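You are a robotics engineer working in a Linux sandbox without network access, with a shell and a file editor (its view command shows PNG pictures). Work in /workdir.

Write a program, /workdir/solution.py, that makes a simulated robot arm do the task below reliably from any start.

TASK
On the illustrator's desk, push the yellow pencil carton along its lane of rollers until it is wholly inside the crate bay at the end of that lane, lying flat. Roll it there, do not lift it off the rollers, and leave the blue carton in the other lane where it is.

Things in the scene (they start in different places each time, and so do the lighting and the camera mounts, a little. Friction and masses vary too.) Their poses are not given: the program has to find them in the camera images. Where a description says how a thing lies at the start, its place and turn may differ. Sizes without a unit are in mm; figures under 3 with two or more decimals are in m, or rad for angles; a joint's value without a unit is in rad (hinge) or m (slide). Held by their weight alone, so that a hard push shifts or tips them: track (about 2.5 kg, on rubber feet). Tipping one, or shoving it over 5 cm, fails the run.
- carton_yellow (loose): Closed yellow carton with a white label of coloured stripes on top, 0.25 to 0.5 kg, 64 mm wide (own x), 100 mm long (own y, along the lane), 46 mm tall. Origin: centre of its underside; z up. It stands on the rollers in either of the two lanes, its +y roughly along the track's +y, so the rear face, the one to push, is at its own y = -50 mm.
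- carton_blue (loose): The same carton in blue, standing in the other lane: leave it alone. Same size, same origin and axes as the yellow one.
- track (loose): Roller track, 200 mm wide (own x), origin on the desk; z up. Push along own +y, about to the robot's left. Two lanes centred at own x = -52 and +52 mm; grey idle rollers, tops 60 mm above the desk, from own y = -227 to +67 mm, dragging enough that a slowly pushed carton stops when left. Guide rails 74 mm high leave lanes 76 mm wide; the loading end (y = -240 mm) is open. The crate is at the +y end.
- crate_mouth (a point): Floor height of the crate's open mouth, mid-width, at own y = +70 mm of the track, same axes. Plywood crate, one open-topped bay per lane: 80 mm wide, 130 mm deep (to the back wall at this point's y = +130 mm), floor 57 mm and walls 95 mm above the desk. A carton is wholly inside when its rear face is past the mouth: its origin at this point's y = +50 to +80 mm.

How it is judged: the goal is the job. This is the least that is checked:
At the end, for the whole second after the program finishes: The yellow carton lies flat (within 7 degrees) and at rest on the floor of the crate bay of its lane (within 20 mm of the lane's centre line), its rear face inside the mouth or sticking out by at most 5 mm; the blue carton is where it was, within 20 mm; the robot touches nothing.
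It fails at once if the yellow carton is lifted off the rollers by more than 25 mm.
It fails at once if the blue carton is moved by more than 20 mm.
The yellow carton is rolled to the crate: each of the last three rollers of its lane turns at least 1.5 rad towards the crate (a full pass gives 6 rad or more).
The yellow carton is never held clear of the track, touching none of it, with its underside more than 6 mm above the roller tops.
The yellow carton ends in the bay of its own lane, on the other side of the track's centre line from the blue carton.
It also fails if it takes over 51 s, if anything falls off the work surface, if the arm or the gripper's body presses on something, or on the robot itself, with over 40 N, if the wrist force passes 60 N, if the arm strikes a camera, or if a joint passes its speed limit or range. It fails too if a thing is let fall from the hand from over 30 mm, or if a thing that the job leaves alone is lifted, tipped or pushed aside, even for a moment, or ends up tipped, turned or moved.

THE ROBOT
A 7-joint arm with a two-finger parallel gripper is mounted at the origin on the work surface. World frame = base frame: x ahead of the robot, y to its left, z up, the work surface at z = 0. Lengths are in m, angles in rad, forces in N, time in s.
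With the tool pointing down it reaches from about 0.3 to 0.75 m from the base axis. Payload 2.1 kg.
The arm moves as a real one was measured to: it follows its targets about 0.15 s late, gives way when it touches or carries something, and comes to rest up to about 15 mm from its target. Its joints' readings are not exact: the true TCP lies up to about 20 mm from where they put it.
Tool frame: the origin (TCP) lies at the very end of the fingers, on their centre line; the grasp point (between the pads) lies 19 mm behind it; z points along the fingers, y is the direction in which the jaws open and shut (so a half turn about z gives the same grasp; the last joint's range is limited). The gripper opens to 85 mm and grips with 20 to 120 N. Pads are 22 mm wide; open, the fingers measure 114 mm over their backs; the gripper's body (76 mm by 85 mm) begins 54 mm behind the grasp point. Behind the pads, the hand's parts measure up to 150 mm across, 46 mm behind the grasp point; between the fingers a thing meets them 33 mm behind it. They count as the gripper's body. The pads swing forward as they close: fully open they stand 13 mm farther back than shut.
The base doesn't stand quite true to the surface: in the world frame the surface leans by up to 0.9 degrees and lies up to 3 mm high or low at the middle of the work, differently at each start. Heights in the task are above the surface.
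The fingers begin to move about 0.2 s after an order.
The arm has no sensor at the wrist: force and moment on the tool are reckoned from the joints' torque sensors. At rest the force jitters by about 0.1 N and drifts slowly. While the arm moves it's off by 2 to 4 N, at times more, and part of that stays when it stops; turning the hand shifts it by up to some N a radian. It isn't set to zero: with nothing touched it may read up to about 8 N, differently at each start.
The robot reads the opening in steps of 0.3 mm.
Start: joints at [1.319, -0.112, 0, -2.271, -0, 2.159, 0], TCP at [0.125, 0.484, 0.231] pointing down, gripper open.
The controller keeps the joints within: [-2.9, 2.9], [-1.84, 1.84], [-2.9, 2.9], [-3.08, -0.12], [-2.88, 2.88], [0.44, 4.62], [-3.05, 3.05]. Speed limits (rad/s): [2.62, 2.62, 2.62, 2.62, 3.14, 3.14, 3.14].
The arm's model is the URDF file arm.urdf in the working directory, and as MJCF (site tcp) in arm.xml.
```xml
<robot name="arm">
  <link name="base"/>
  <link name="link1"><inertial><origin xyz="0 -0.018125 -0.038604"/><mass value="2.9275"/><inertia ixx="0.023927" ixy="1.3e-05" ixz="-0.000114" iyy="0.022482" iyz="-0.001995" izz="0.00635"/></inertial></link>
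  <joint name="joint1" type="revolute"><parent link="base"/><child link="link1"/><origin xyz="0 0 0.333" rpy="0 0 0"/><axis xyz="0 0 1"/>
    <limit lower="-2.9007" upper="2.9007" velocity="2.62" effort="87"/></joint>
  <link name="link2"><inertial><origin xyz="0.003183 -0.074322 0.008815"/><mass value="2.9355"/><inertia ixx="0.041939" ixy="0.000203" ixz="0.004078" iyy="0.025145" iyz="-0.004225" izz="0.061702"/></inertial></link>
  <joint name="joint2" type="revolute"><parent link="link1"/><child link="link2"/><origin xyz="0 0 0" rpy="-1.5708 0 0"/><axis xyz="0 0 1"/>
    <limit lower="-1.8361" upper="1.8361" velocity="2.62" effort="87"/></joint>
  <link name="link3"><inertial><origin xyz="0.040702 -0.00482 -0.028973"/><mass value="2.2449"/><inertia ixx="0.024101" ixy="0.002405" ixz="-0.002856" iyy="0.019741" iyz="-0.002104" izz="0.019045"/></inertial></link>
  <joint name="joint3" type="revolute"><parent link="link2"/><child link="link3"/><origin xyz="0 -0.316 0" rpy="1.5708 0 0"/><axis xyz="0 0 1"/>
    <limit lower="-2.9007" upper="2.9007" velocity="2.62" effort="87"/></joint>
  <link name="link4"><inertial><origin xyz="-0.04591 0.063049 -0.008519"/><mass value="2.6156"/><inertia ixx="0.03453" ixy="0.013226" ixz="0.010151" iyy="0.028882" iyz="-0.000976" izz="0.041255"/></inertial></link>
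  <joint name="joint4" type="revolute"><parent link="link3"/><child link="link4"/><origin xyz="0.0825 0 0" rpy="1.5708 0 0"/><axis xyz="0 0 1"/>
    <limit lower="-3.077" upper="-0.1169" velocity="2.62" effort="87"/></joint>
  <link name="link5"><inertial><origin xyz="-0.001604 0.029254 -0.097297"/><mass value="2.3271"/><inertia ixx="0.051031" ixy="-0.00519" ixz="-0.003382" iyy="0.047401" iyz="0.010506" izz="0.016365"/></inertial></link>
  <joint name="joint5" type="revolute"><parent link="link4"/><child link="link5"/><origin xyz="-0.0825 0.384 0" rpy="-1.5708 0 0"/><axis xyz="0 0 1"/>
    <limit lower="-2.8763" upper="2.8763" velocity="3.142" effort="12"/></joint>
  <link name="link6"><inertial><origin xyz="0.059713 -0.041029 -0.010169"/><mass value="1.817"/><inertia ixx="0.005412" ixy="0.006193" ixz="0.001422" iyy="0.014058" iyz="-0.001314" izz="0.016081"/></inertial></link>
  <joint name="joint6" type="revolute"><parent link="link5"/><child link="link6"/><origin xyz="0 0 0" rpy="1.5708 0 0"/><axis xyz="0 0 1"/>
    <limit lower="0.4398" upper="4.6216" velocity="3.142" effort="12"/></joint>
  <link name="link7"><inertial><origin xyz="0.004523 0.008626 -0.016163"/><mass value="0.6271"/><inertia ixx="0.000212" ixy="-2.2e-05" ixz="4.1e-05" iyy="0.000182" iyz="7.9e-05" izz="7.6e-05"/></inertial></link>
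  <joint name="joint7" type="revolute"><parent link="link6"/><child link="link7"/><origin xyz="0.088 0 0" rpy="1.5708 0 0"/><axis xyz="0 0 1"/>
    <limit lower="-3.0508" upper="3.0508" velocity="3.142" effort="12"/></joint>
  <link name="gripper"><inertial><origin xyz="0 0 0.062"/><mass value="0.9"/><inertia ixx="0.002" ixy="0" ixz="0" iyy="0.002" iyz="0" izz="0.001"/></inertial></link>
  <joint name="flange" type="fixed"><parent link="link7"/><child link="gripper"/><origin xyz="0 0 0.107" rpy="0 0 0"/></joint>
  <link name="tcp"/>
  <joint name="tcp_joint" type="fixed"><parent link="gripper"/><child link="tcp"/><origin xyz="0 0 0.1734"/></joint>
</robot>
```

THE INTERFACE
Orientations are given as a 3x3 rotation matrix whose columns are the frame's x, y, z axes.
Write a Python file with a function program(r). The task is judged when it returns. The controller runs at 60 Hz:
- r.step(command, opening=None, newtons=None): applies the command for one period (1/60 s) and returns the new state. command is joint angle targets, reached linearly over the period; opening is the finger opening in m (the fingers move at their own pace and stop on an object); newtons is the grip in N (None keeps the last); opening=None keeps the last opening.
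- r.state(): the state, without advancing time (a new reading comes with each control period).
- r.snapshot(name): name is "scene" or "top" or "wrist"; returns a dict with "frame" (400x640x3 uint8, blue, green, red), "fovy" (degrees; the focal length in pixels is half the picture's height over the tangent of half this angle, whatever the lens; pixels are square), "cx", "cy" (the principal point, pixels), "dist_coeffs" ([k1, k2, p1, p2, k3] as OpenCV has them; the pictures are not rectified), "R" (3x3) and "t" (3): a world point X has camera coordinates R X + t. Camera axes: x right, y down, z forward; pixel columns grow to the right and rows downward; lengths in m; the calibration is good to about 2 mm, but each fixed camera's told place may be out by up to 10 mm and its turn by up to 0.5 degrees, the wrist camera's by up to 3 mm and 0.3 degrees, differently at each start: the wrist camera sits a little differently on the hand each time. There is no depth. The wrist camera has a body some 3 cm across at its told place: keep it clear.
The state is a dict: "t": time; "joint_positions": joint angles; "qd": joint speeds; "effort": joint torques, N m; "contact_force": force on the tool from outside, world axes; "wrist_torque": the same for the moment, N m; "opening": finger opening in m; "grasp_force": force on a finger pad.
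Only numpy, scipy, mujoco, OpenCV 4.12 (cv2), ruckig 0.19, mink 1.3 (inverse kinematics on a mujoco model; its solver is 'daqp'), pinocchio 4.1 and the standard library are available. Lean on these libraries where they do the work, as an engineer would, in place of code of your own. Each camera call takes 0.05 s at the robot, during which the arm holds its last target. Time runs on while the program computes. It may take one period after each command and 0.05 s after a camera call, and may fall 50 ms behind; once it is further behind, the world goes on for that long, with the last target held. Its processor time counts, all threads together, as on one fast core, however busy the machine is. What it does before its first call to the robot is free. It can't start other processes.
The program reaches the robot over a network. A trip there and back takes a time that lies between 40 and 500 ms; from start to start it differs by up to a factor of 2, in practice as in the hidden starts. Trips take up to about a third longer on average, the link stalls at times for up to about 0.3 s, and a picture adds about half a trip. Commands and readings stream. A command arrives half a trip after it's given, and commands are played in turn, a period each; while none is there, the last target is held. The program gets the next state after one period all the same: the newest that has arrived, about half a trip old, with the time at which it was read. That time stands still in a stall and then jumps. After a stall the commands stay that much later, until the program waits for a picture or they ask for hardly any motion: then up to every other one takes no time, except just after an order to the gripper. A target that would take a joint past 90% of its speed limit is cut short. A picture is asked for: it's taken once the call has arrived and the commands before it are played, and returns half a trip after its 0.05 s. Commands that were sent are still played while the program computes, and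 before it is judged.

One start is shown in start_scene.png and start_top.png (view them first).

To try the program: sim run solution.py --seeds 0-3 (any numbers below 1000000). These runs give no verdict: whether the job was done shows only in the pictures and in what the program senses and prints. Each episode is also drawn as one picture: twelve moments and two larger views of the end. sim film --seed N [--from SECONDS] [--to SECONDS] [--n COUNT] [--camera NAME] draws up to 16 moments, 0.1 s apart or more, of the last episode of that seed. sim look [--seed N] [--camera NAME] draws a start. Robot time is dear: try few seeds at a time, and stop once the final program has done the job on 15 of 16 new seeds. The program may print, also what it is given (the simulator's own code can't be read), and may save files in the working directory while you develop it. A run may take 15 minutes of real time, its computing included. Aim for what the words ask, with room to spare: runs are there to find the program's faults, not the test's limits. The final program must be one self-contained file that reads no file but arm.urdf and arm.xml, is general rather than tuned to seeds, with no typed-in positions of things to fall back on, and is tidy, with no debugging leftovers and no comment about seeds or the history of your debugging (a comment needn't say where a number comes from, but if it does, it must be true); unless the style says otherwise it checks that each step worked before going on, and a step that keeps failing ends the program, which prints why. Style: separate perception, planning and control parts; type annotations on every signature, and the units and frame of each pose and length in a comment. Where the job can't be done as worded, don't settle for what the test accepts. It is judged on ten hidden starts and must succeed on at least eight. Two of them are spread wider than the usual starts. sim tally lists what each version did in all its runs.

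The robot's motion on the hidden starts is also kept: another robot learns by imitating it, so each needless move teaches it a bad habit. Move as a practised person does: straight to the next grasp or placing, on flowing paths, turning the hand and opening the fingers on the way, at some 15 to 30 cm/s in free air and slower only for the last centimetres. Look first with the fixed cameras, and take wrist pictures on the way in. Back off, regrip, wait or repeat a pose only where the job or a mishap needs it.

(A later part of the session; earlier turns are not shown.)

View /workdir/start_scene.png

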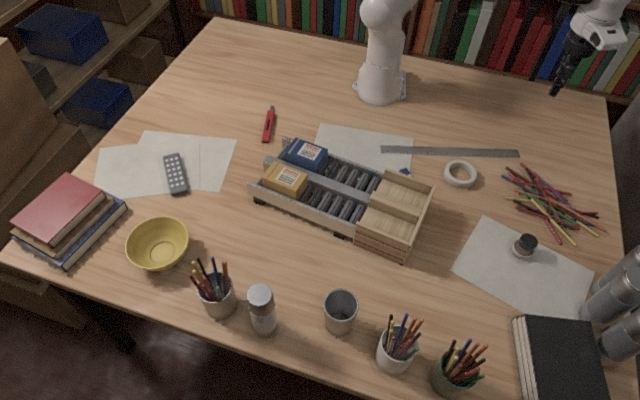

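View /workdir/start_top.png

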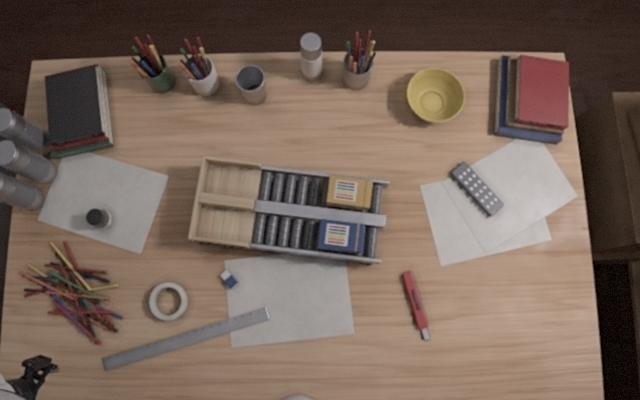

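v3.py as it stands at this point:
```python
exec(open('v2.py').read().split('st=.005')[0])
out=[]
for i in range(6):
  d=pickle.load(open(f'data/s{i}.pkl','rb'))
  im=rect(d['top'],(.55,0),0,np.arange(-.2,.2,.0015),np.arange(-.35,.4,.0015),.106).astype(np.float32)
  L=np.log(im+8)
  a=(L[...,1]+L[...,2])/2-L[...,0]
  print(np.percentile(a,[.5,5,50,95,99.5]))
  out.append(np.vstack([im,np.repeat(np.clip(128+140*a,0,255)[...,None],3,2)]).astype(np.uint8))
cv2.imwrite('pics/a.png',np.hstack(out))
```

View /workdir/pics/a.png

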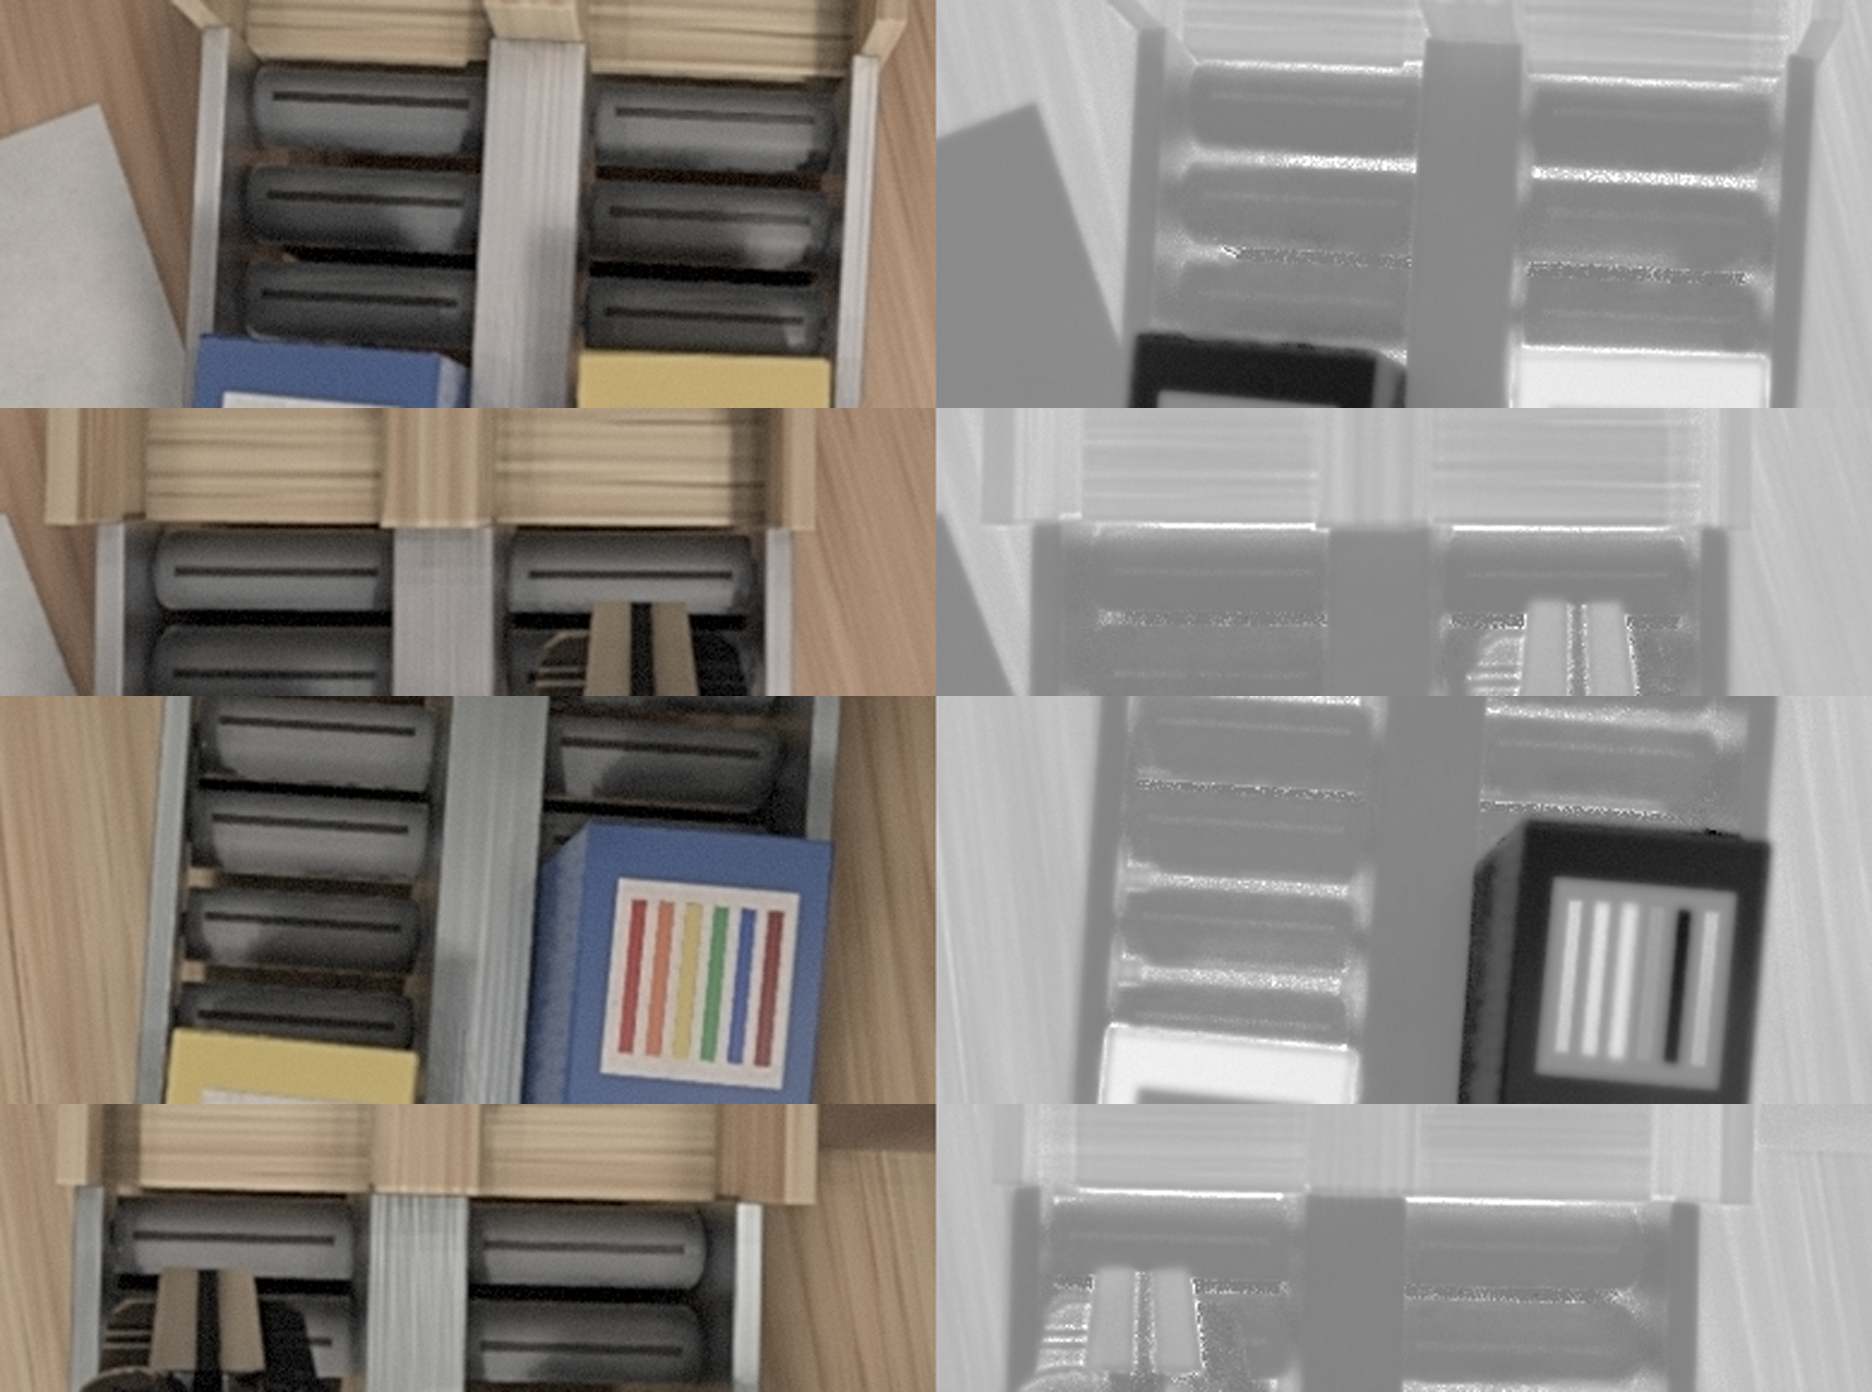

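```bash
cd /workdir; cat > solution.py <<'E'
"""Push the yellow carton along its roller lane into the crate bay.

A fixed camera finds the track and the cartons. On the way in, one wrist picture
places the track relative to the hand, which cancels most of the error in the joint
readings. The shut fingers then drop behind the carton and push it home in one stroke,
and a wrist picture taken after backing out checks where it stands.

Units are m, rad, s and N. Poses are 4x4 matrices. Frames:
  world   the robot's base frame, z up.
  track   origin on the desk, x across the lanes, y towards the crate, z up.
  carton  origin at the centre of its underside, y along its length, z up.
"""
from __future__ import annotations

from dataclasses import dataclass, replace
from typing import Any, Iterator, Sequence

import cv2
import mink
import mujoco
import numpy as np
import ruckig
from scipy.optimize import least_squares
from scipy.spatial.transform import Rotation

Array = np.ndarray

# Track geometry: m, track frame.
LANE_X = 0.052
RAIL_X = (0.014, 0.090, 0.097)  # |x| of the middle rail's edge and a side rail's two edges
LOADING_Y = -0.240
MOUTH_Y = 0.070
BAY_DEPTH = 0.130
BAY_FLOOR_Z = 0.057
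ROLLER_Z = 0.060
RAIL_Z = 0.074

# Carton geometry: m, carton frame.
CARTON_HALF = np.array([0.032, 0.050])  # half width, half length
CARTON_HEIGHT = 0.046
LABEL_HALF = np.array([0.023, 0.025])  # half width, half length
LABEL_Y = 0.008  # the label's centre


class StepFailed(Exception):
    """A step did not work; the message says why."""


def planar_pose(position: Sequence[float], yaw: float = 0.0) -> Array:
    """The pose at `position` (m), turned by `yaw` (rad) about the parent frame's z."""
    pose = np.eye(4)
    pose[:3, :3] = Rotation.from_euler("z", yaw).as_matrix()
    pose[:3, 3] = position
    return pose


def transform(pose: Array, points: Array | Sequence[float]) -> Array:
    """Points (..., 3; m) given in the frame `pose`, expressed in its parent frame."""
    return np.asarray(points) @ pose[:3, :3].T + pose[:3, 3]


def yaw_of(pose: Array) -> float:
    """The turn (rad) of a level pose about its parent frame's z."""
    return float(np.arctan2(pose[1, 0], pose[0, 0]))


# ------------------------------------------------------------------------ perception

WARMTH, BRIGHTNESS = 0, 1  # the channels of a View
YELLOW, BLUE = 1.0, -1.0  # the sign of each carton's warmth
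MIN_CARTON_SCORE = 0.08  # contrast in warmth
MIN_TRACK_SCORE = 0.45  # normalised correlation
MIN_EDGE_STEP = 0.08  # change in either channel across an edge


@dataclass(frozen=True)
class Scene:
    """Where things are."""

    track: Array  # pose in the world frame
    yellow: Array  # carton origin (x, y): m, track frame
    blue: Array  # carton origin (x, y): m, track frame

    @property
    def lane_x(self) -> float:
        """Centre line of the yellow carton's lane: m, track x."""
        return float(np.copysign(LANE_X, self.yellow[0]))

    @property
    def rear_y(self) -> float:
        """Rear face of the yellow carton: m, track y."""
        return float(self.yellow[1] - CARTON_HALF[1])


class View:
    """A calibrated picture, as log warmth (yellow against blue) and log brightness."""

    def __init__(self, shot: dict[str, Any]) -> None:
        log = np.log(shot["frame"].astype(np.float32) + 8.0)
        blue, green, red = cv2.split(log)
        self.image = cv2.merge([(red + green) / 2 - blue, (red + green + blue) / 3])
        self.rotation, self.translation = shot["R"], shot["t"]  # world to camera, m
        self.focal = log.shape[0] / 2 / np.tan(np.radians(shot["fovy"]) / 2)  # pixels
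        self.centre = np.array([shot["cx"], shot["cy"]])  # pixels
        self.distortion = np.asarray(shot["dist_coeffs"])

    def project(self, points: Array) -> Array:
        """Pixels (..., 2) of points (..., 3; m, world frame)."""
        camera = points @ self.rotation.T + self.translation
        x, y = camera[..., 0] / camera[..., 2], camera[..., 1] / camera[..., 2]
        k1, k2, p1, p2, k3 = self.distortion
        r2 = x * x + y * y
        radial = 1 + r2 * (k1 + r2 * (k2 + r2 * k3))
        u = x * radial + 2 * p1 * x * y + p2 * (r2 + 2 * x * x)
        v = y * radial + 2 * p2 * x * y + p1 * (r2 + 2 * y * y)
        return np.stack([u, v], axis=-1) * self.focal + self.centre

    def sample(self, points: Array) -> Array:
        """Both channels (rows, columns, 2) at a grid of points (m, world frame)."""
        return cv2.remap(self.image, self.project(points).astype(np.float32), None,
                         cv2.INTER_LINEAR, borderMode=cv2.BORDER_REPLICATE)

    def hidden_by(self, carton: Array, points: Array) -> Array:
        """Which points (m, world frame) lie in the outline of a carton (world pose)."""
        half_x, half_y = CARTON_HALF + 0.008  # m, with room for the error in its pose
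        corners = [(x, y, z) for x in (-half_x, half_x) for y in (-half_y, half_y)
                   for z in (RAIL_Z - ROLLER_Z, CARTON_HEIGHT)]
        outline = cv2.convexHull(self.project(transform(carton, corners)).astype(np.int32))
        mask = cv2.fillConvexPoly(np.zeros(self.image.shape[:2], np.uint8), outline, 1)
        return cv2.remap(mask, self.project(points).astype(np.float32), None,
                         cv2.INTER_NEAREST) > 0


def level_grid(half_size: Sequence[float], cell: float) -> Array:
    """Points (rows along y, columns along x, 3) around the origin, `cell` apart; m."""
    xs, ys = (np.arange(-n, n + 1) * cell for n in np.rint(np.divide(half_size, cell)))
    x, y = np.meshgrid(xs, ys)
    return np.stack([x, y, np.zeros_like(x)], axis=-1)


def best_match(image: Array, template: Array, method: int, cell: float) -> tuple[float, Array]:
    """The best score, and the template's shift there from the image's centre (x, y, 0; m)."""
    scores = cv2.matchTemplate(image, template.astype(np.float32), method)
    _, score, _, (column, row) = cv2.minMaxLoc(scores)
    rows, columns = scores.shape
    return score, np.array([column - (columns - 1) / 2, row - (rows - 1) / 2, 0.0]) * cell


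def find_carton(view: View, colour: float, guess: Array, reach: Sequence[float],
                turns: Array, cell: float) -> Array:
    """World pose of the carton whose top shows a ring of `colour` around a pale label.

    Searches `reach` (x, y; m) and `turns` (rad) around the world pose `guess`, in that
    frame, on a grid of `cell` (m).
    """
    half_patch = np.array([0.064, 0.064])  # m, holds the top at any turn
    top = guess @ planar_pose([0.0, 0.0, CARTON_HEIGHT])
    warmth = view.sample(transform(top, level_grid(half_patch + reach, cell)))[..., WARMTH]
    tint = np.maximum(colour * warmth, 0.0)
    patch = level_grid(half_patch, cell)
    best_score, best_pose = MIN_CARTON_SCORE, None
    for turn in turns:
        own = transform(planar_pose([0.0, 0.0, 0.0], -turn), patch)[..., :2]  # carton frame
        body = (np.abs(own) < CARTON_HALF).all(axis=-1)
        label = (np.abs(own - [0.0, LABEL_Y]) < LABEL_HALF).all(axis=-1)
        around = (np.abs(own) < CARTON_HALF + 0.012).all(axis=-1) & ~body
        ring = body & ~label
        template = ring / ring.sum() - (label / label.sum() + around / around.sum()) / 2
        score, shift = best_match(tint, template, cv2.TM_CCORR, cell)
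        if score > best_score:
            best_score, best_pose = score, guess @ planar_pose(shift, turn)
    if best_pose is None:
        raise StepFailed(f"the {'yellow' if colour == YELLOW else 'blue'} carton is not in view")
    return best_pose


def match_track(view: View, guesses: Sequence[Array], cartons: Sequence[Array],
                span: tuple[float, float], reach: Sequence[float], cell: float) -> Array:
    """World pose of the track, from its dark lanes and grey rails among warm wood.

    Matches the stretch `span` (m, track y) within `reach` (x, y; m, track frame) of each
    world pose in `guesses`, on a grid of `cell` (m). `cartons` are world poses.
    """
    middle = np.array([0.0, np.mean(span), RAIL_Z])  # m, track frame
    half_patch = np.array([RAIL_X[2] + 0.015, (span[1] - span[0]) / 2])  # m
    patch = level_grid(half_patch, cell) + middle
    x, y = np.abs(patch[..., 0]), patch[..., 1]
    bed = (x < RAIL_X[2]) & (y > LOADING_Y) & (y < MOUTH_Y)
    lanes = bed & (x > RAIL_X[0]) & (x < RAIL_X[1])
    gains = np.array([3.0, 1.0], np.float32)  # bring both channels to a like contrast
    template = np.dstack([-0.2 * bed, -0.7 * lanes]) * gains
    window = level_grid(half_patch + reach, cell) + middle
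    best_score, best_pose = MIN_TRACK_SCORE, None
    for guess in guesses:
        points = transform(guess, window)
        image = view.sample(points) * gains
        lane_like = np.percentile(image[::3, ::3], 20, axis=(0, 1))
        for carton in cartons:
            image[view.hidden_by(carton, points)] = lane_like
        score, shift = best_match(image, template, cv2.TM_CCOEFF_NORMED, cell)
        if score > best_score:
            best_score, best_pose = score, guess @ planar_pose(shift)
    if best_pose is None:
        raise StepFailed("the track is not in view")
    return best_pose


def rail_edges(from_y: float) -> tuple[Array, Array, Array]:
    """Points on the rails' top edges beyond `from_y` (m, track frame).

    Each comes with the channel that shows the edge and the direction in which it rises.
    """
    edges = []
    for side in (-1.0, 1.0):
        for y in np.arange(MOUTH_Y - 0.008, from_y, -0.004):
            edges.append(((side * RAIL_X[0], y, RAIL_Z), (-side, 0.0, 0.0), BRIGHTNESS))
            edges.append(((side * RAIL_X[1], y, RAIL_Z), (side, 0.0, 0.0), BRIGHTNESS))
            edges.append(((side * RAIL_X[2], y, RAIL_Z), (side, 0.0, 0.0), WARMTH))
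        for x in np.arange(0.001, RAIL_X[0] - 0.004, 0.0015):
            edges.append(((side * x, MOUTH_Y, RAIL_Z), (0.0, 1.0, 0.0), WARMTH))
    points, normals, channels = zip(*edges)
    return np.array(points), np.array(normals), np.array(channels)


def find_edges(view: View, points: Array, normals: Array, channels: Array,
               reach: float) -> tuple[Array, Array]:
    """The steepest rise within `reach` (m) of each point, and whether it is a clear one.

    Points (m), normals and the returned points are in the world frame.
    """
    cell, lag = 0.00025, 8  # m between samples; samples across an edge
    offsets = np.arange(-reach - lag * cell / 2, reach + lag * cell / 2, cell)
    profiles = view.sample(points[:, None] + offsets[:, None] * normals[:, None])
    profiles = profiles[np.arange(len(points)), :, channels]
    profiles = np.where(channels[:, None] == BRIGHTNESS,
                        np.exp(profiles - profiles.max(axis=1, keepdims=True)), profiles)
    rises = profiles[:, lag:] - profiles[:, :-lag]
    found = points + offsets[rises.argmax(axis=1) + lag // 2, None] * normals
    return found, rises.max(axis=1) > MIN_EDGE_STEP


def fit_track(view: View, guess: Array, cartons: Sequence[Array], from_y: float) -> Array:
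    """Refine the track's world pose on the rail edges beyond `from_y` (m, track y).

    The rails' known spacing gives the height. `cartons` are world poses.
    """
    points, normals, channels = rail_edges(from_y)
    seen = ~np.any([view.hidden_by(carton, transform(guess, points[None]))[0]
                    for carton in cartons], axis=0)
    points, normals, channels = points[seen], normals[seen], channels[seen]
    pose = guess
    for reach in (0.007, 0.004, 0.002):  # m
        world, rising = transform(pose, points), normals @ pose[:3, :3].T
        found, clear = find_edges(view, world, rising, channels, reach)
        pixels = view.project(found)
        along = view.project(found + 0.001 * np.cross(rising, [0.0, 0.0, 1.0])) - pixels
        across = along[:, ::-1] * [1.0, -1.0] / np.linalg.norm(along, axis=1, keepdims=True)

        def misses(change: Array) -> Array:
            """Pixels from model to found edges after a change (x, y, z, yaw; track frame)."""
            moved = transform(pose @ planar_pose(change[:3], change[3]), points)
            return np.where(clear, ((view.project(moved) - pixels) * across).sum(axis=1), 0.0)

        fit = least_squares(misses, np.zeros(4), loss="soft_l1", f_scale=0.7,
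                            x_scale=0.01, max_nfev=15)
        pose = pose @ planar_pose(fit.x[:3], fit.x[3])
    agree = clear & (np.abs(fit.fun) < 1.5)
    at_mouth = normals[:, 1] > 0
    if agree.mean() < 0.5 or agree[at_mouth].sum() < 4:
        raise StepFailed("the rails do not fit the wrist picture")
    return pose


def place_on(track: Array, carton: Array) -> Array:
    """A carton's origin (x, y; m, track frame), from both world poses."""
    return transform(np.linalg.inv(track), carton[:3, 3])[:2]


def survey(view: View) -> Scene:
    """Find both cartons and the track in a fixed camera's picture."""
    workspace = planar_pose([0.55, 0.0, ROLLER_Z])  # world frame: middle of the arm's reach
    blue = find_carton(view, BLUE, workspace, (0.30, 0.45),
                       np.radians(np.arange(-60, 61, 6)), 0.004)
    yellow = find_carton(view, YELLOW, blue, (0.14, 0.18),
                         np.radians(np.arange(-12, 13, 4)), 0.004)
    between = planar_pose((blue[:3, 3] + yellow[:3, 3]) / 2 * [1.0, 1.0, 0.0],
                          (yaw_of(blue) + yaw_of(yellow)) / 2)
    rollers_middle = (LOADING_Y + MOUTH_Y) / 2  # m, track y
    guesses = [between @ planar_pose([0.0, 0.0, 0.0], turn)
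               @ planar_pose([0.0, -rollers_middle, 0.0])
               for turn in np.radians(np.arange(-9.0, 9.1, 1.5))]
    track = match_track(view, guesses, (yellow, blue), (LOADING_Y - 0.02, MOUTH_Y + 0.10),
                        (0.015, 0.13), 0.003)
    scene = Scene(track, place_on(track, yellow), place_on(track, blue))
    if max(abs(scene.yellow[0] - scene.lane_x), abs(scene.blue[0] + scene.lane_x)) > 0.02:
        raise StepFailed("the cartons do not appear one in each lane")
    return scene


def register_track(view: View, scene: Scene, from_y: float) -> Scene:
    """Place the track by a wrist picture that shows it from `from_y` (m, track y) to the crate."""
    def cartons_on(track: Array) -> list[Array]:
        """World poses of both cartons for a world pose of the track."""
        return [track @ planar_pose([*place, ROLLER_Z]) for place in (scene.yellow, scene.blue)]

    mouth = planar_pose([0.0, MOUTH_Y, 0.0])  # track frame
    guesses = [scene.track @ mouth @ planar_pose([0.0, 0.0, rise], turn) @ np.linalg.inv(mouth)
               for rise in np.arange(-0.024, 0.025, 0.012)
               for turn in np.radians(np.arange(-6.0, 6.1, 2.0))]
    rough = match_track(view, guesses, (), (MOUTH_Y - 0.05, MOUTH_Y + 0.02), (0.04, 0.04), 0.002)
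    return replace(scene, track=fit_track(view, rough, cartons_on(rough), from_y))


def locate_yellow(view: View, scene: Scene) -> Scene:
    """Find the yellow carton in a wrist picture, near where `scene` expects it."""
    floor_z = BAY_FLOOR_Z if scene.yellow[1] > MOUTH_Y else ROLLER_Z  # m, track frame
    guess = scene.track @ planar_pose([scene.lane_x, scene.yellow[1], floor_z])
    carton = find_carton(view, YELLOW, guess, (0.018, 0.06),
                         np.radians(np.arange(-8, 9, 2)), 0.0015)
    return replace(scene, yellow=place_on(scene.track, carton))


# -------------------------------------------------------------------------- planning
# A hand pose is (x, y, z, heading, lean): the TCP (m, world frame), the direction of the
# hand's camera side about world z (rad), and how far the fingers point that way from
# straight down (rad). The jaws lie across the heading.

PERIOD = 1 / 60  # s
PUSH_LEAN = np.radians(15.0)  # only the fingertips touch, and the camera looks straight down
TIP_LEAD = 0.011 * np.cos(PUSH_LEAN)  # m, track y: the pushing edge ahead of the TCP
PUSH_Z = 0.081  # m, track frame: the TCP half way up the carton
CLEAR_Z = 0.150  # m, track frame: the TCP well above cartons and crate
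LOOK_Z = 0.210  # m, track frame: the TCP for wrist pictures
LOOK_Y = -0.045  # m, track frame: from here the wrist camera sees the rails and the mouth
LOOK_BACK = 0.070  # m, track y: the TCP behind the carton's rear face for the check
RUN_UP = 0.025  # m, track y: gap to the rear face as the fingers come down
BAY_PLAY = BAY_DEPTH - 2 * CARTON_HALF[1]  # m, track y: room left by a carton in the bay
GOAL_REAR_Y = MOUTH_Y + BAY_PLAY / 2  # m, track frame

FREE = (0.28, 0.7)  # speed (m/s) and acceleration (m/s^2) in free air
NEAR = (0.18, 0.6)  # the same beside the carton
PUSH = (0.14, 0.14)  # the same in contact


def hand_pose(scene: Scene, y: float, z: float) -> Array:
    """The pushing hand pose over the yellow carton's lane at `y`, `z` (m, track frame)."""
    tcp = transform(scene.track, [scene.lane_x, y, z])
    return np.array([*tcp, yaw_of(scene.track) + np.pi / 2, PUSH_LEAN])


def progress(length: float, speed: float, acceleration: float) -> Array:
    """The share of a jerk-limited move of `length` (m) done after each period."""
    move, trajectory = ruckig.InputParameter(1), ruckig.Trajectory(1)
    move.current_position, move.target_position = [0.0], [length]
    move.max_velocity, move.max_acceleration = [speed], [acceleration]
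    move.max_jerk = [6.0 * acceleration]
    ruckig.Ruckig(1).calculate(move, trajectory)
    times = np.arange(PERIOD, trajectory.duration + PERIOD, PERIOD)
    return np.array([trajectory.at_time(min(t, trajectory.duration))[0][0]
                     for t in times]) / length


def flowing_path(start: Array, legs: Sequence[tuple[Array, tuple[float, float]]]) -> Array:
    """Hand poses, one a period, through legs given as (hand pose, pace).

    Each straight leg begins while the one before is still braking, which rounds the corner.
    """
    overlap = round(0.4 / PERIOD)  # periods
    path, corner = start[None].copy(), start
    for goal, pace in legs:
        change = goal - corner
        share = progress(max(float(np.linalg.norm(change[:3])), 0.001), *pace)
        begin = max(len(path) - min(overlap, len(share) // 2), len(path) // 2)
        path = np.pad(path, ((0, begin + len(share) - len(path)), (0, 0)), mode="edge")
        path[begin:] += share[:, None] * change
        corner = goal
    return path


def plan_approach(start: Array, scene: Scene) -> Array:
    """From the hand pose `start` straight to the viewpoint over the lane."""
    return flowing_path(start, [(hand_pose(scene, LOOK_Y, LOOK_Z), FREE)])


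def plan_push(start: Array, scene: Scene) -> Array:
    """From the hand pose `start` above the lane, down behind the carton and into the bay."""
    behind = scene.rear_y - TIP_LEAD - RUN_UP  # m, track y
    return flowing_path(start, [(hand_pose(scene, behind, CLEAR_Z), FREE),
                                (hand_pose(scene, behind, PUSH_Z), NEAR),
                                (hand_pose(scene, GOAL_REAR_Y - TIP_LEAD, PUSH_Z), PUSH)])


def plan_retreat(start: Array, scene: Scene) -> Array:
    """From the hand pose `start` back and up, to where the wrist camera sees the carton."""
    return flowing_path(start, [(hand_pose(scene, scene.rear_y - LOOK_BACK, LOOK_Z), FREE)])


# --------------------------------------------------------------------------- control

FORCE_LIMIT = 14.0  # N of change from the reading in free air
TRIM_RATE = 1.3  # 1/s: slow enough for the network's delay
TRIM_LIMIT = 0.015  # m, each world axis
ARRIVED = 0.004  # m short of the end of a stroke


class Arm:
    """Streams hand poses to the robot and trims out the error that joint friction leaves."""

    def __init__(self, robot: Any) -> None:
        self.robot = robot
        self.state = robot.state()
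        self.model = mujoco.MjModel.from_xml_path("arm.xml")
        self.model.jnt_range[3, 1] = -0.6  # rad: at full reach the hand leans, not the elbow locks
        self.data = mujoco.MjData(self.model)
        self.configuration = mink.Configuration(self.model, self.state["joint_positions"])
        self.tool = mink.FrameTask("tcp", "site", position_cost=1.0, orientation_cost=0.05)
        self.posture = mink.PostureTask(self.model, cost=[0, 0, 0.005, 0, 0, 0, 0])
        self.posture.set_target_from_configuration(self.configuration)
        speeds = {self.model.joint(i).name: 1.8 for i in range(self.model.njnt)}  # rad/s
        self.limits = [mink.ConfigurationLimit(self.model, min_distance_from_limits=0.03),
                       mink.VelocityLimit(self.model, speeds)]
        tool = self.configuration.get_transform_frame_to_world("tcp", "site").as_matrix()
        heading = np.arctan2(-tool[1, 0], -tool[0, 0]) % (2 * np.pi)
        self.pose = np.array([*tool[:3, 3], heading, np.arcsin(-tool[2, 0])])  # last ordered
        self.trim = np.zeros(3)  # m, world frame: added to the ordered TCP

    def tcp(self) -> Array:
        """The TCP by the newest joint readings: m, world frame."""
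        self.data.qpos[:] = self.state["joint_positions"]
        mujoco.mj_kinematics(self.model, self.data)
        return self.data.site("tcp").xpos.copy()

    def look(self, camera: str) -> View:
        """Take a picture."""
        view = View(self.robot.snapshot(camera))
        self.state = self.robot.state()
        return view

    def send(self, pose: Array) -> None:
        """Order a hand pose for one period, with the fingers shut."""
        turn = Rotation.from_euler("ZY", [pose[3], np.pi - pose[4]]).as_matrix()
        target = pose[:3] + self.trim
        self.tool.set_target(mink.SE3.from_rotation_and_translation(
            mink.SO3.from_matrix(turn), target))
        velocity = mink.solve_ik(self.configuration, [self.tool, self.posture], PERIOD, "daqp",
                                 damping=1e-6, limits=self.limits)
        self.configuration.integrate_inplace(velocity, PERIOD)
        reached = self.configuration.get_transform_frame_to_world("tcp", "site").translation()
        if np.linalg.norm(reached - target) > 0.01:
            raise StepFailed("the lane is out of the arm's reach")
        self.state = self.robot.step(self.configuration.q, 0.0)
        self.pose = pose

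    def move(self, path: Array) -> None:
        """Follow hand poses through free air."""
        for pose in path:
            self.send(pose)

    def add_trim(self, error: Array) -> None:
        """Integrate an error of the TCP (m, world frame) for one period."""
        self.trim = np.clip(self.trim + TRIM_RATE * PERIOD * error, -TRIM_LIMIT, TRIM_LIMIT)

    def trimmed(self, path: Array) -> Iterator[Array]:
        """Yield the hand poses of `path`, then its last until the readings arrive there.

        The readings are late, so on the way only their distance from the path is trimmed.
        """
        for index, pose in enumerate(path):
            errors = path[:index + 1, :3] - self.tcp()
            self.add_trim(errors[np.linalg.norm(errors, axis=1).argmin()])
            yield pose
        forward = np.array([np.cos(path[-1, 3]), np.sin(path[-1, 3]), 0.0])  # world frame
        for _ in range(round(2.0 / PERIOD)):
            error = path[-1, :3] - self.tcp()
            if error @ forward < ARRIVED:
                return
            if np.abs(self.state["qd"]).max() < 0.02:
                self.add_trim(error)
            yield path[-1]

    def push(self, path: Array) -> bool:
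        """Follow hand poses in contact. Stops and returns False if something blocks the hand."""
        free_force = self.state["contact_force"]  # N, world frame
        strained = 0  # periods in a row over the limit
        for pose in self.trimmed(path):
            self.send(pose)
            force = np.linalg.norm(self.state["contact_force"] - free_force)
            strained = strained + 1 if force > FORCE_LIMIT else 0
            if strained >= 3:
                return False
        return True


# ------------------------------------------------------------------------------ task

TRIES = 3
INSIDE_MARGIN = 0.004  # m, track y: the rear face at least this far past the mouth


def first_look(arm: Arm) -> Scene:
    """Survey the desk with the fixed cameras, the overhead one first."""
    for camera in ("top", "scene", "top"):
        try:
            return survey(arm.look(camera))
        except StepFailed as reason:
            print(f"{camera} camera: {reason}")
    raise StepFailed("the fixed cameras do not show the track with its cartons")


def close_look(arm: Arm, scene: Scene, find_yellow: bool) -> Scene:
    """Update the scene by the wrist camera: the track if its mouth is in view, and the carton."""
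    hand_y = transform(np.linalg.inv(scene.track), arm.pose[:3])[1]  # m, track frame
    for _ in range(TRIES):
        view = arm.look("wrist")
        try:
            seen = register_track(view, scene, hand_y) if hand_y > LOOK_Y - 0.01 else scene
            return locate_yellow(view, seen) if find_yellow else seen
        except StepFailed as reason:
            print(f"wrist camera: {reason}")
    raise StepFailed("the wrist camera does not show what it should")


def deliver(arm: Arm) -> Scene:
    """Push the yellow carton into its bay, and return the scene as last seen."""
    scene = first_look(arm)
    arm.move(plan_approach(arm.pose, scene))
    scene = close_look(arm, scene, find_yellow=False)
    if arm.state["opening"] > 0.005:
        raise StepFailed("the fingers did not shut")
    for _ in range(TRIES):
        if not arm.push(plan_push(arm.pose, scene)):
            print("the hand met something hard; backing out")
        _, hand_y, hand_z = transform(np.linalg.inv(scene.track), arm.tcp())  # m, track frame
        if hand_z < ROLLER_Z + CARTON_HEIGHT - 0.01:
            carton_y = max(scene.yellow[1], hand_y + TIP_LEAD + CARTON_HALF[1])
            scene = replace(scene, yellow=np.array([scene.lane_x, carton_y]))
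        arm.move(plan_retreat(arm.pose, scene))
        scene = close_look(arm, scene, find_yellow=True)
        if scene.rear_y > MOUTH_Y + INSIDE_MARGIN:
            return scene
        print(f"the carton is {1000 * (GOAL_REAR_Y - scene.rear_y):.0f} mm short of its place")
    raise StepFailed(f"the carton is not inside the bay after {TRIES} pushes")


def program(r: Any) -> None:
    """Do the job with the robot `r`."""
    cv2.setNumThreads(1)
    try:
        scene = deliver(Arm(r))
    except StepFailed as reason:
        print(f"Stopped: {reason}")
        return
    print(f"Done: the carton's rear face is {1000 * (scene.rear_y - MOUTH_Y):.0f} mm inside the "
          f"mouth, {1000 * (scene.yellow[0] - scene.lane_x):+.0f} mm from the lane's centre line")
E
cat > t1.py <<'E'
import solution as S,pickle,glob,time,numpy as np,cv2
from solution import *
np.set_printoptions(precision=4,suppress=True,linewidth=150);cv2.setNumThreads(1)
bm=S.best_match;L=[]
def bm2(*a):
    r=bm(*a);L.append((a[1].shape,r[0]));return r
S.best_match=bm2
def scores():
    o=[];last=None
    for k,s in L:
        if k!=last:o.append(s)
        o[-1]=max(o[-1],s);last=k
    L.clear();return np.round(o,2)
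for i in range(6):
  d=pickle.load(open(f'data/s{i}.pkl','rb'))
  for cam in('top','scene'):
    t=time.time()
    try: s=survey(View(d[cam]));print(i,cam,s.track[:3,3],np.degrees(yaw_of(s.track)).round(1),s.yellow,s.blue,scores(),round(time.time()-t,2))
    except StepFailed as e: print(i,cam,e,scores())
ft=S.fit_track
def ft2(v,g,c,y):
    print('   rough',transform(g,[0,.07,0]),np.degrees(yaw_of(g)).round(2));return ft(v,g,c,y)
S.fit_track=ft2
ims=[]
for f in sorted(glob.glob('data/d_*')):
    d=pickle.load(open(f,'rb'));s=survey(View(d['top']));scores();print('top',transform(s.track,[0,.07,0]),np.degrees(yaw_of(s.track)))
    for k,y in((0,-.06),(3,.035)):
        v=View(d['wrist'][k][0]);t=time.time()
        try:s2=register_track(v,s,y)
        except StepFailed as e: print(e,scores());continue
        print(k,transform(s2.track,[0,.07,0]),np.degrees(yaw_of(s2.track)).round(2),scores(),time.time()-t)
        p,n,c=rail_edges(y);w=transform(s2.track,p);nn=n@s2.track[:3,:3].T;fo,cl=find_edges(v,w,nn,c,.003);q=transform(np.linalg.inv(s2.track),fo)
        print('   ',[(x,round(np.median(q[(p[:,0]==x)&cl,0])*1e3,1)) for x in(-.097,-.09,-.014,.014,.09,.097)])
        im=cv2.resize(d['wrist'][k][0]['frame'],None,fx=2,fy=2)
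        for u in v.project(w):cv2.circle(im,tuple((u*2+.5).round().astype(int)),1,(0,0,255),-1)
        ims.append(im[:600])
        if k==0:
            s3=locate_yellow(v,s2);print('   yellow',s.yellow,s3.yellow,scores())
cv2.imwrite('pics/a.png',np.vstack(ims))
E
python3 t1.py
```

View /workdir/pics/a.png

```text
0 top [0.5489 0.1344 0.    ] 4.0 [ 0.0496 -0.1552] [-0.0556 -0.1228] [0.18 0.74] 0.5
0 scene the track is not in view [0.09 0.41]
1 top [0.5099 0.021  0.    ] -3.5 [ 0.0504 -0.1533] [-0.0564 -0.1247] [0.21 0.7 ] 0.44
1 scene [0.5149 0.03   0.    ] -2.5 [ 0.0577 -0.1516] [-0.0517 -0.1204] [0.19 0.66] 0.47
2 top [ 0.5072 -0.023   0.    ] -16.0 [ 0.047  -0.0987] [-0.053  -0.0953] [0.21 0.69] 0.46
2 scene [ 0.4983 -0.0074  0.    ] -14.0 [ 0.0549 -0.1002] [-0.0429 -0.0938] [0.17 0.72] 0.47
3 top [0.5429 0.0619 0.    ] -17.5 [ 0.0474 -0.0727] [-0.0534 -0.0733] [0.19 0.68] 0.46
3 scene [0.519  0.0666 0.    ] -16.0 [ 0.055  -0.0788] [-0.049  -0.0792] [0.18 0.72] 0.33
4 top [0.5061 0.1111 0.    ] -15.5 [ 0.0475 -0.1022] [-0.0535 -0.1218] [0.18 0.68] 0.57
4 scene [0.4955 0.1125 0.    ] -14.5 [ 0.0567 -0.1127] [-0.0507 -0.1293] [0.18 0.71] 0.34
5 top [0.6403 0.0426 0.    ] -11.0 [-0.0586 -0.1251] [ 0.0466 -0.0629] [0.21 0.76] 0.32
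5 scene [0.6401 0.0404 0.    ] -9.5 [-0.0433 -0.1229] [ 0.0493 -0.0651] [0.15 0.65] 0.32
top [0.564  0.1286 0.    ] -17.5
   rough [0.5613 0.1001 0.012 ] -17.5
the rails do not fit the wrist picture [0.72]
   rough [0.5668 0.1128 0.012 ] -19.5
3 [0.5644 0.1124 0.0099] -16.84 [0.68] 0.46518468856811523
    [(-0.097, np.float64(-97.2)), (-0.09, np.float64(-89.0)), (-0.014, np.float64(-14.2)), (0.014, np.float64(13.2)), (0.09, np.float64(90.0)), (0.097, np.float64(98.0))]
top [0.6537 0.1114 0.    ] -11.0
the track is not in view [0.41]
   rough [0.6659 0.1008 0.012 ] -11.0
3 [0.6659 0.1007 0.0115] -10.61 [0.69] 0.6020495891571045
    [(-0.097, np.float64(-97.0)), (-0.09, np.float64(-89.5)), (-0.014, np.float64(-14.5)), (0.014, np.float64(12.8)), (0.09, np.float64(90.0)), (0.097, np.float64(97.7))]
```

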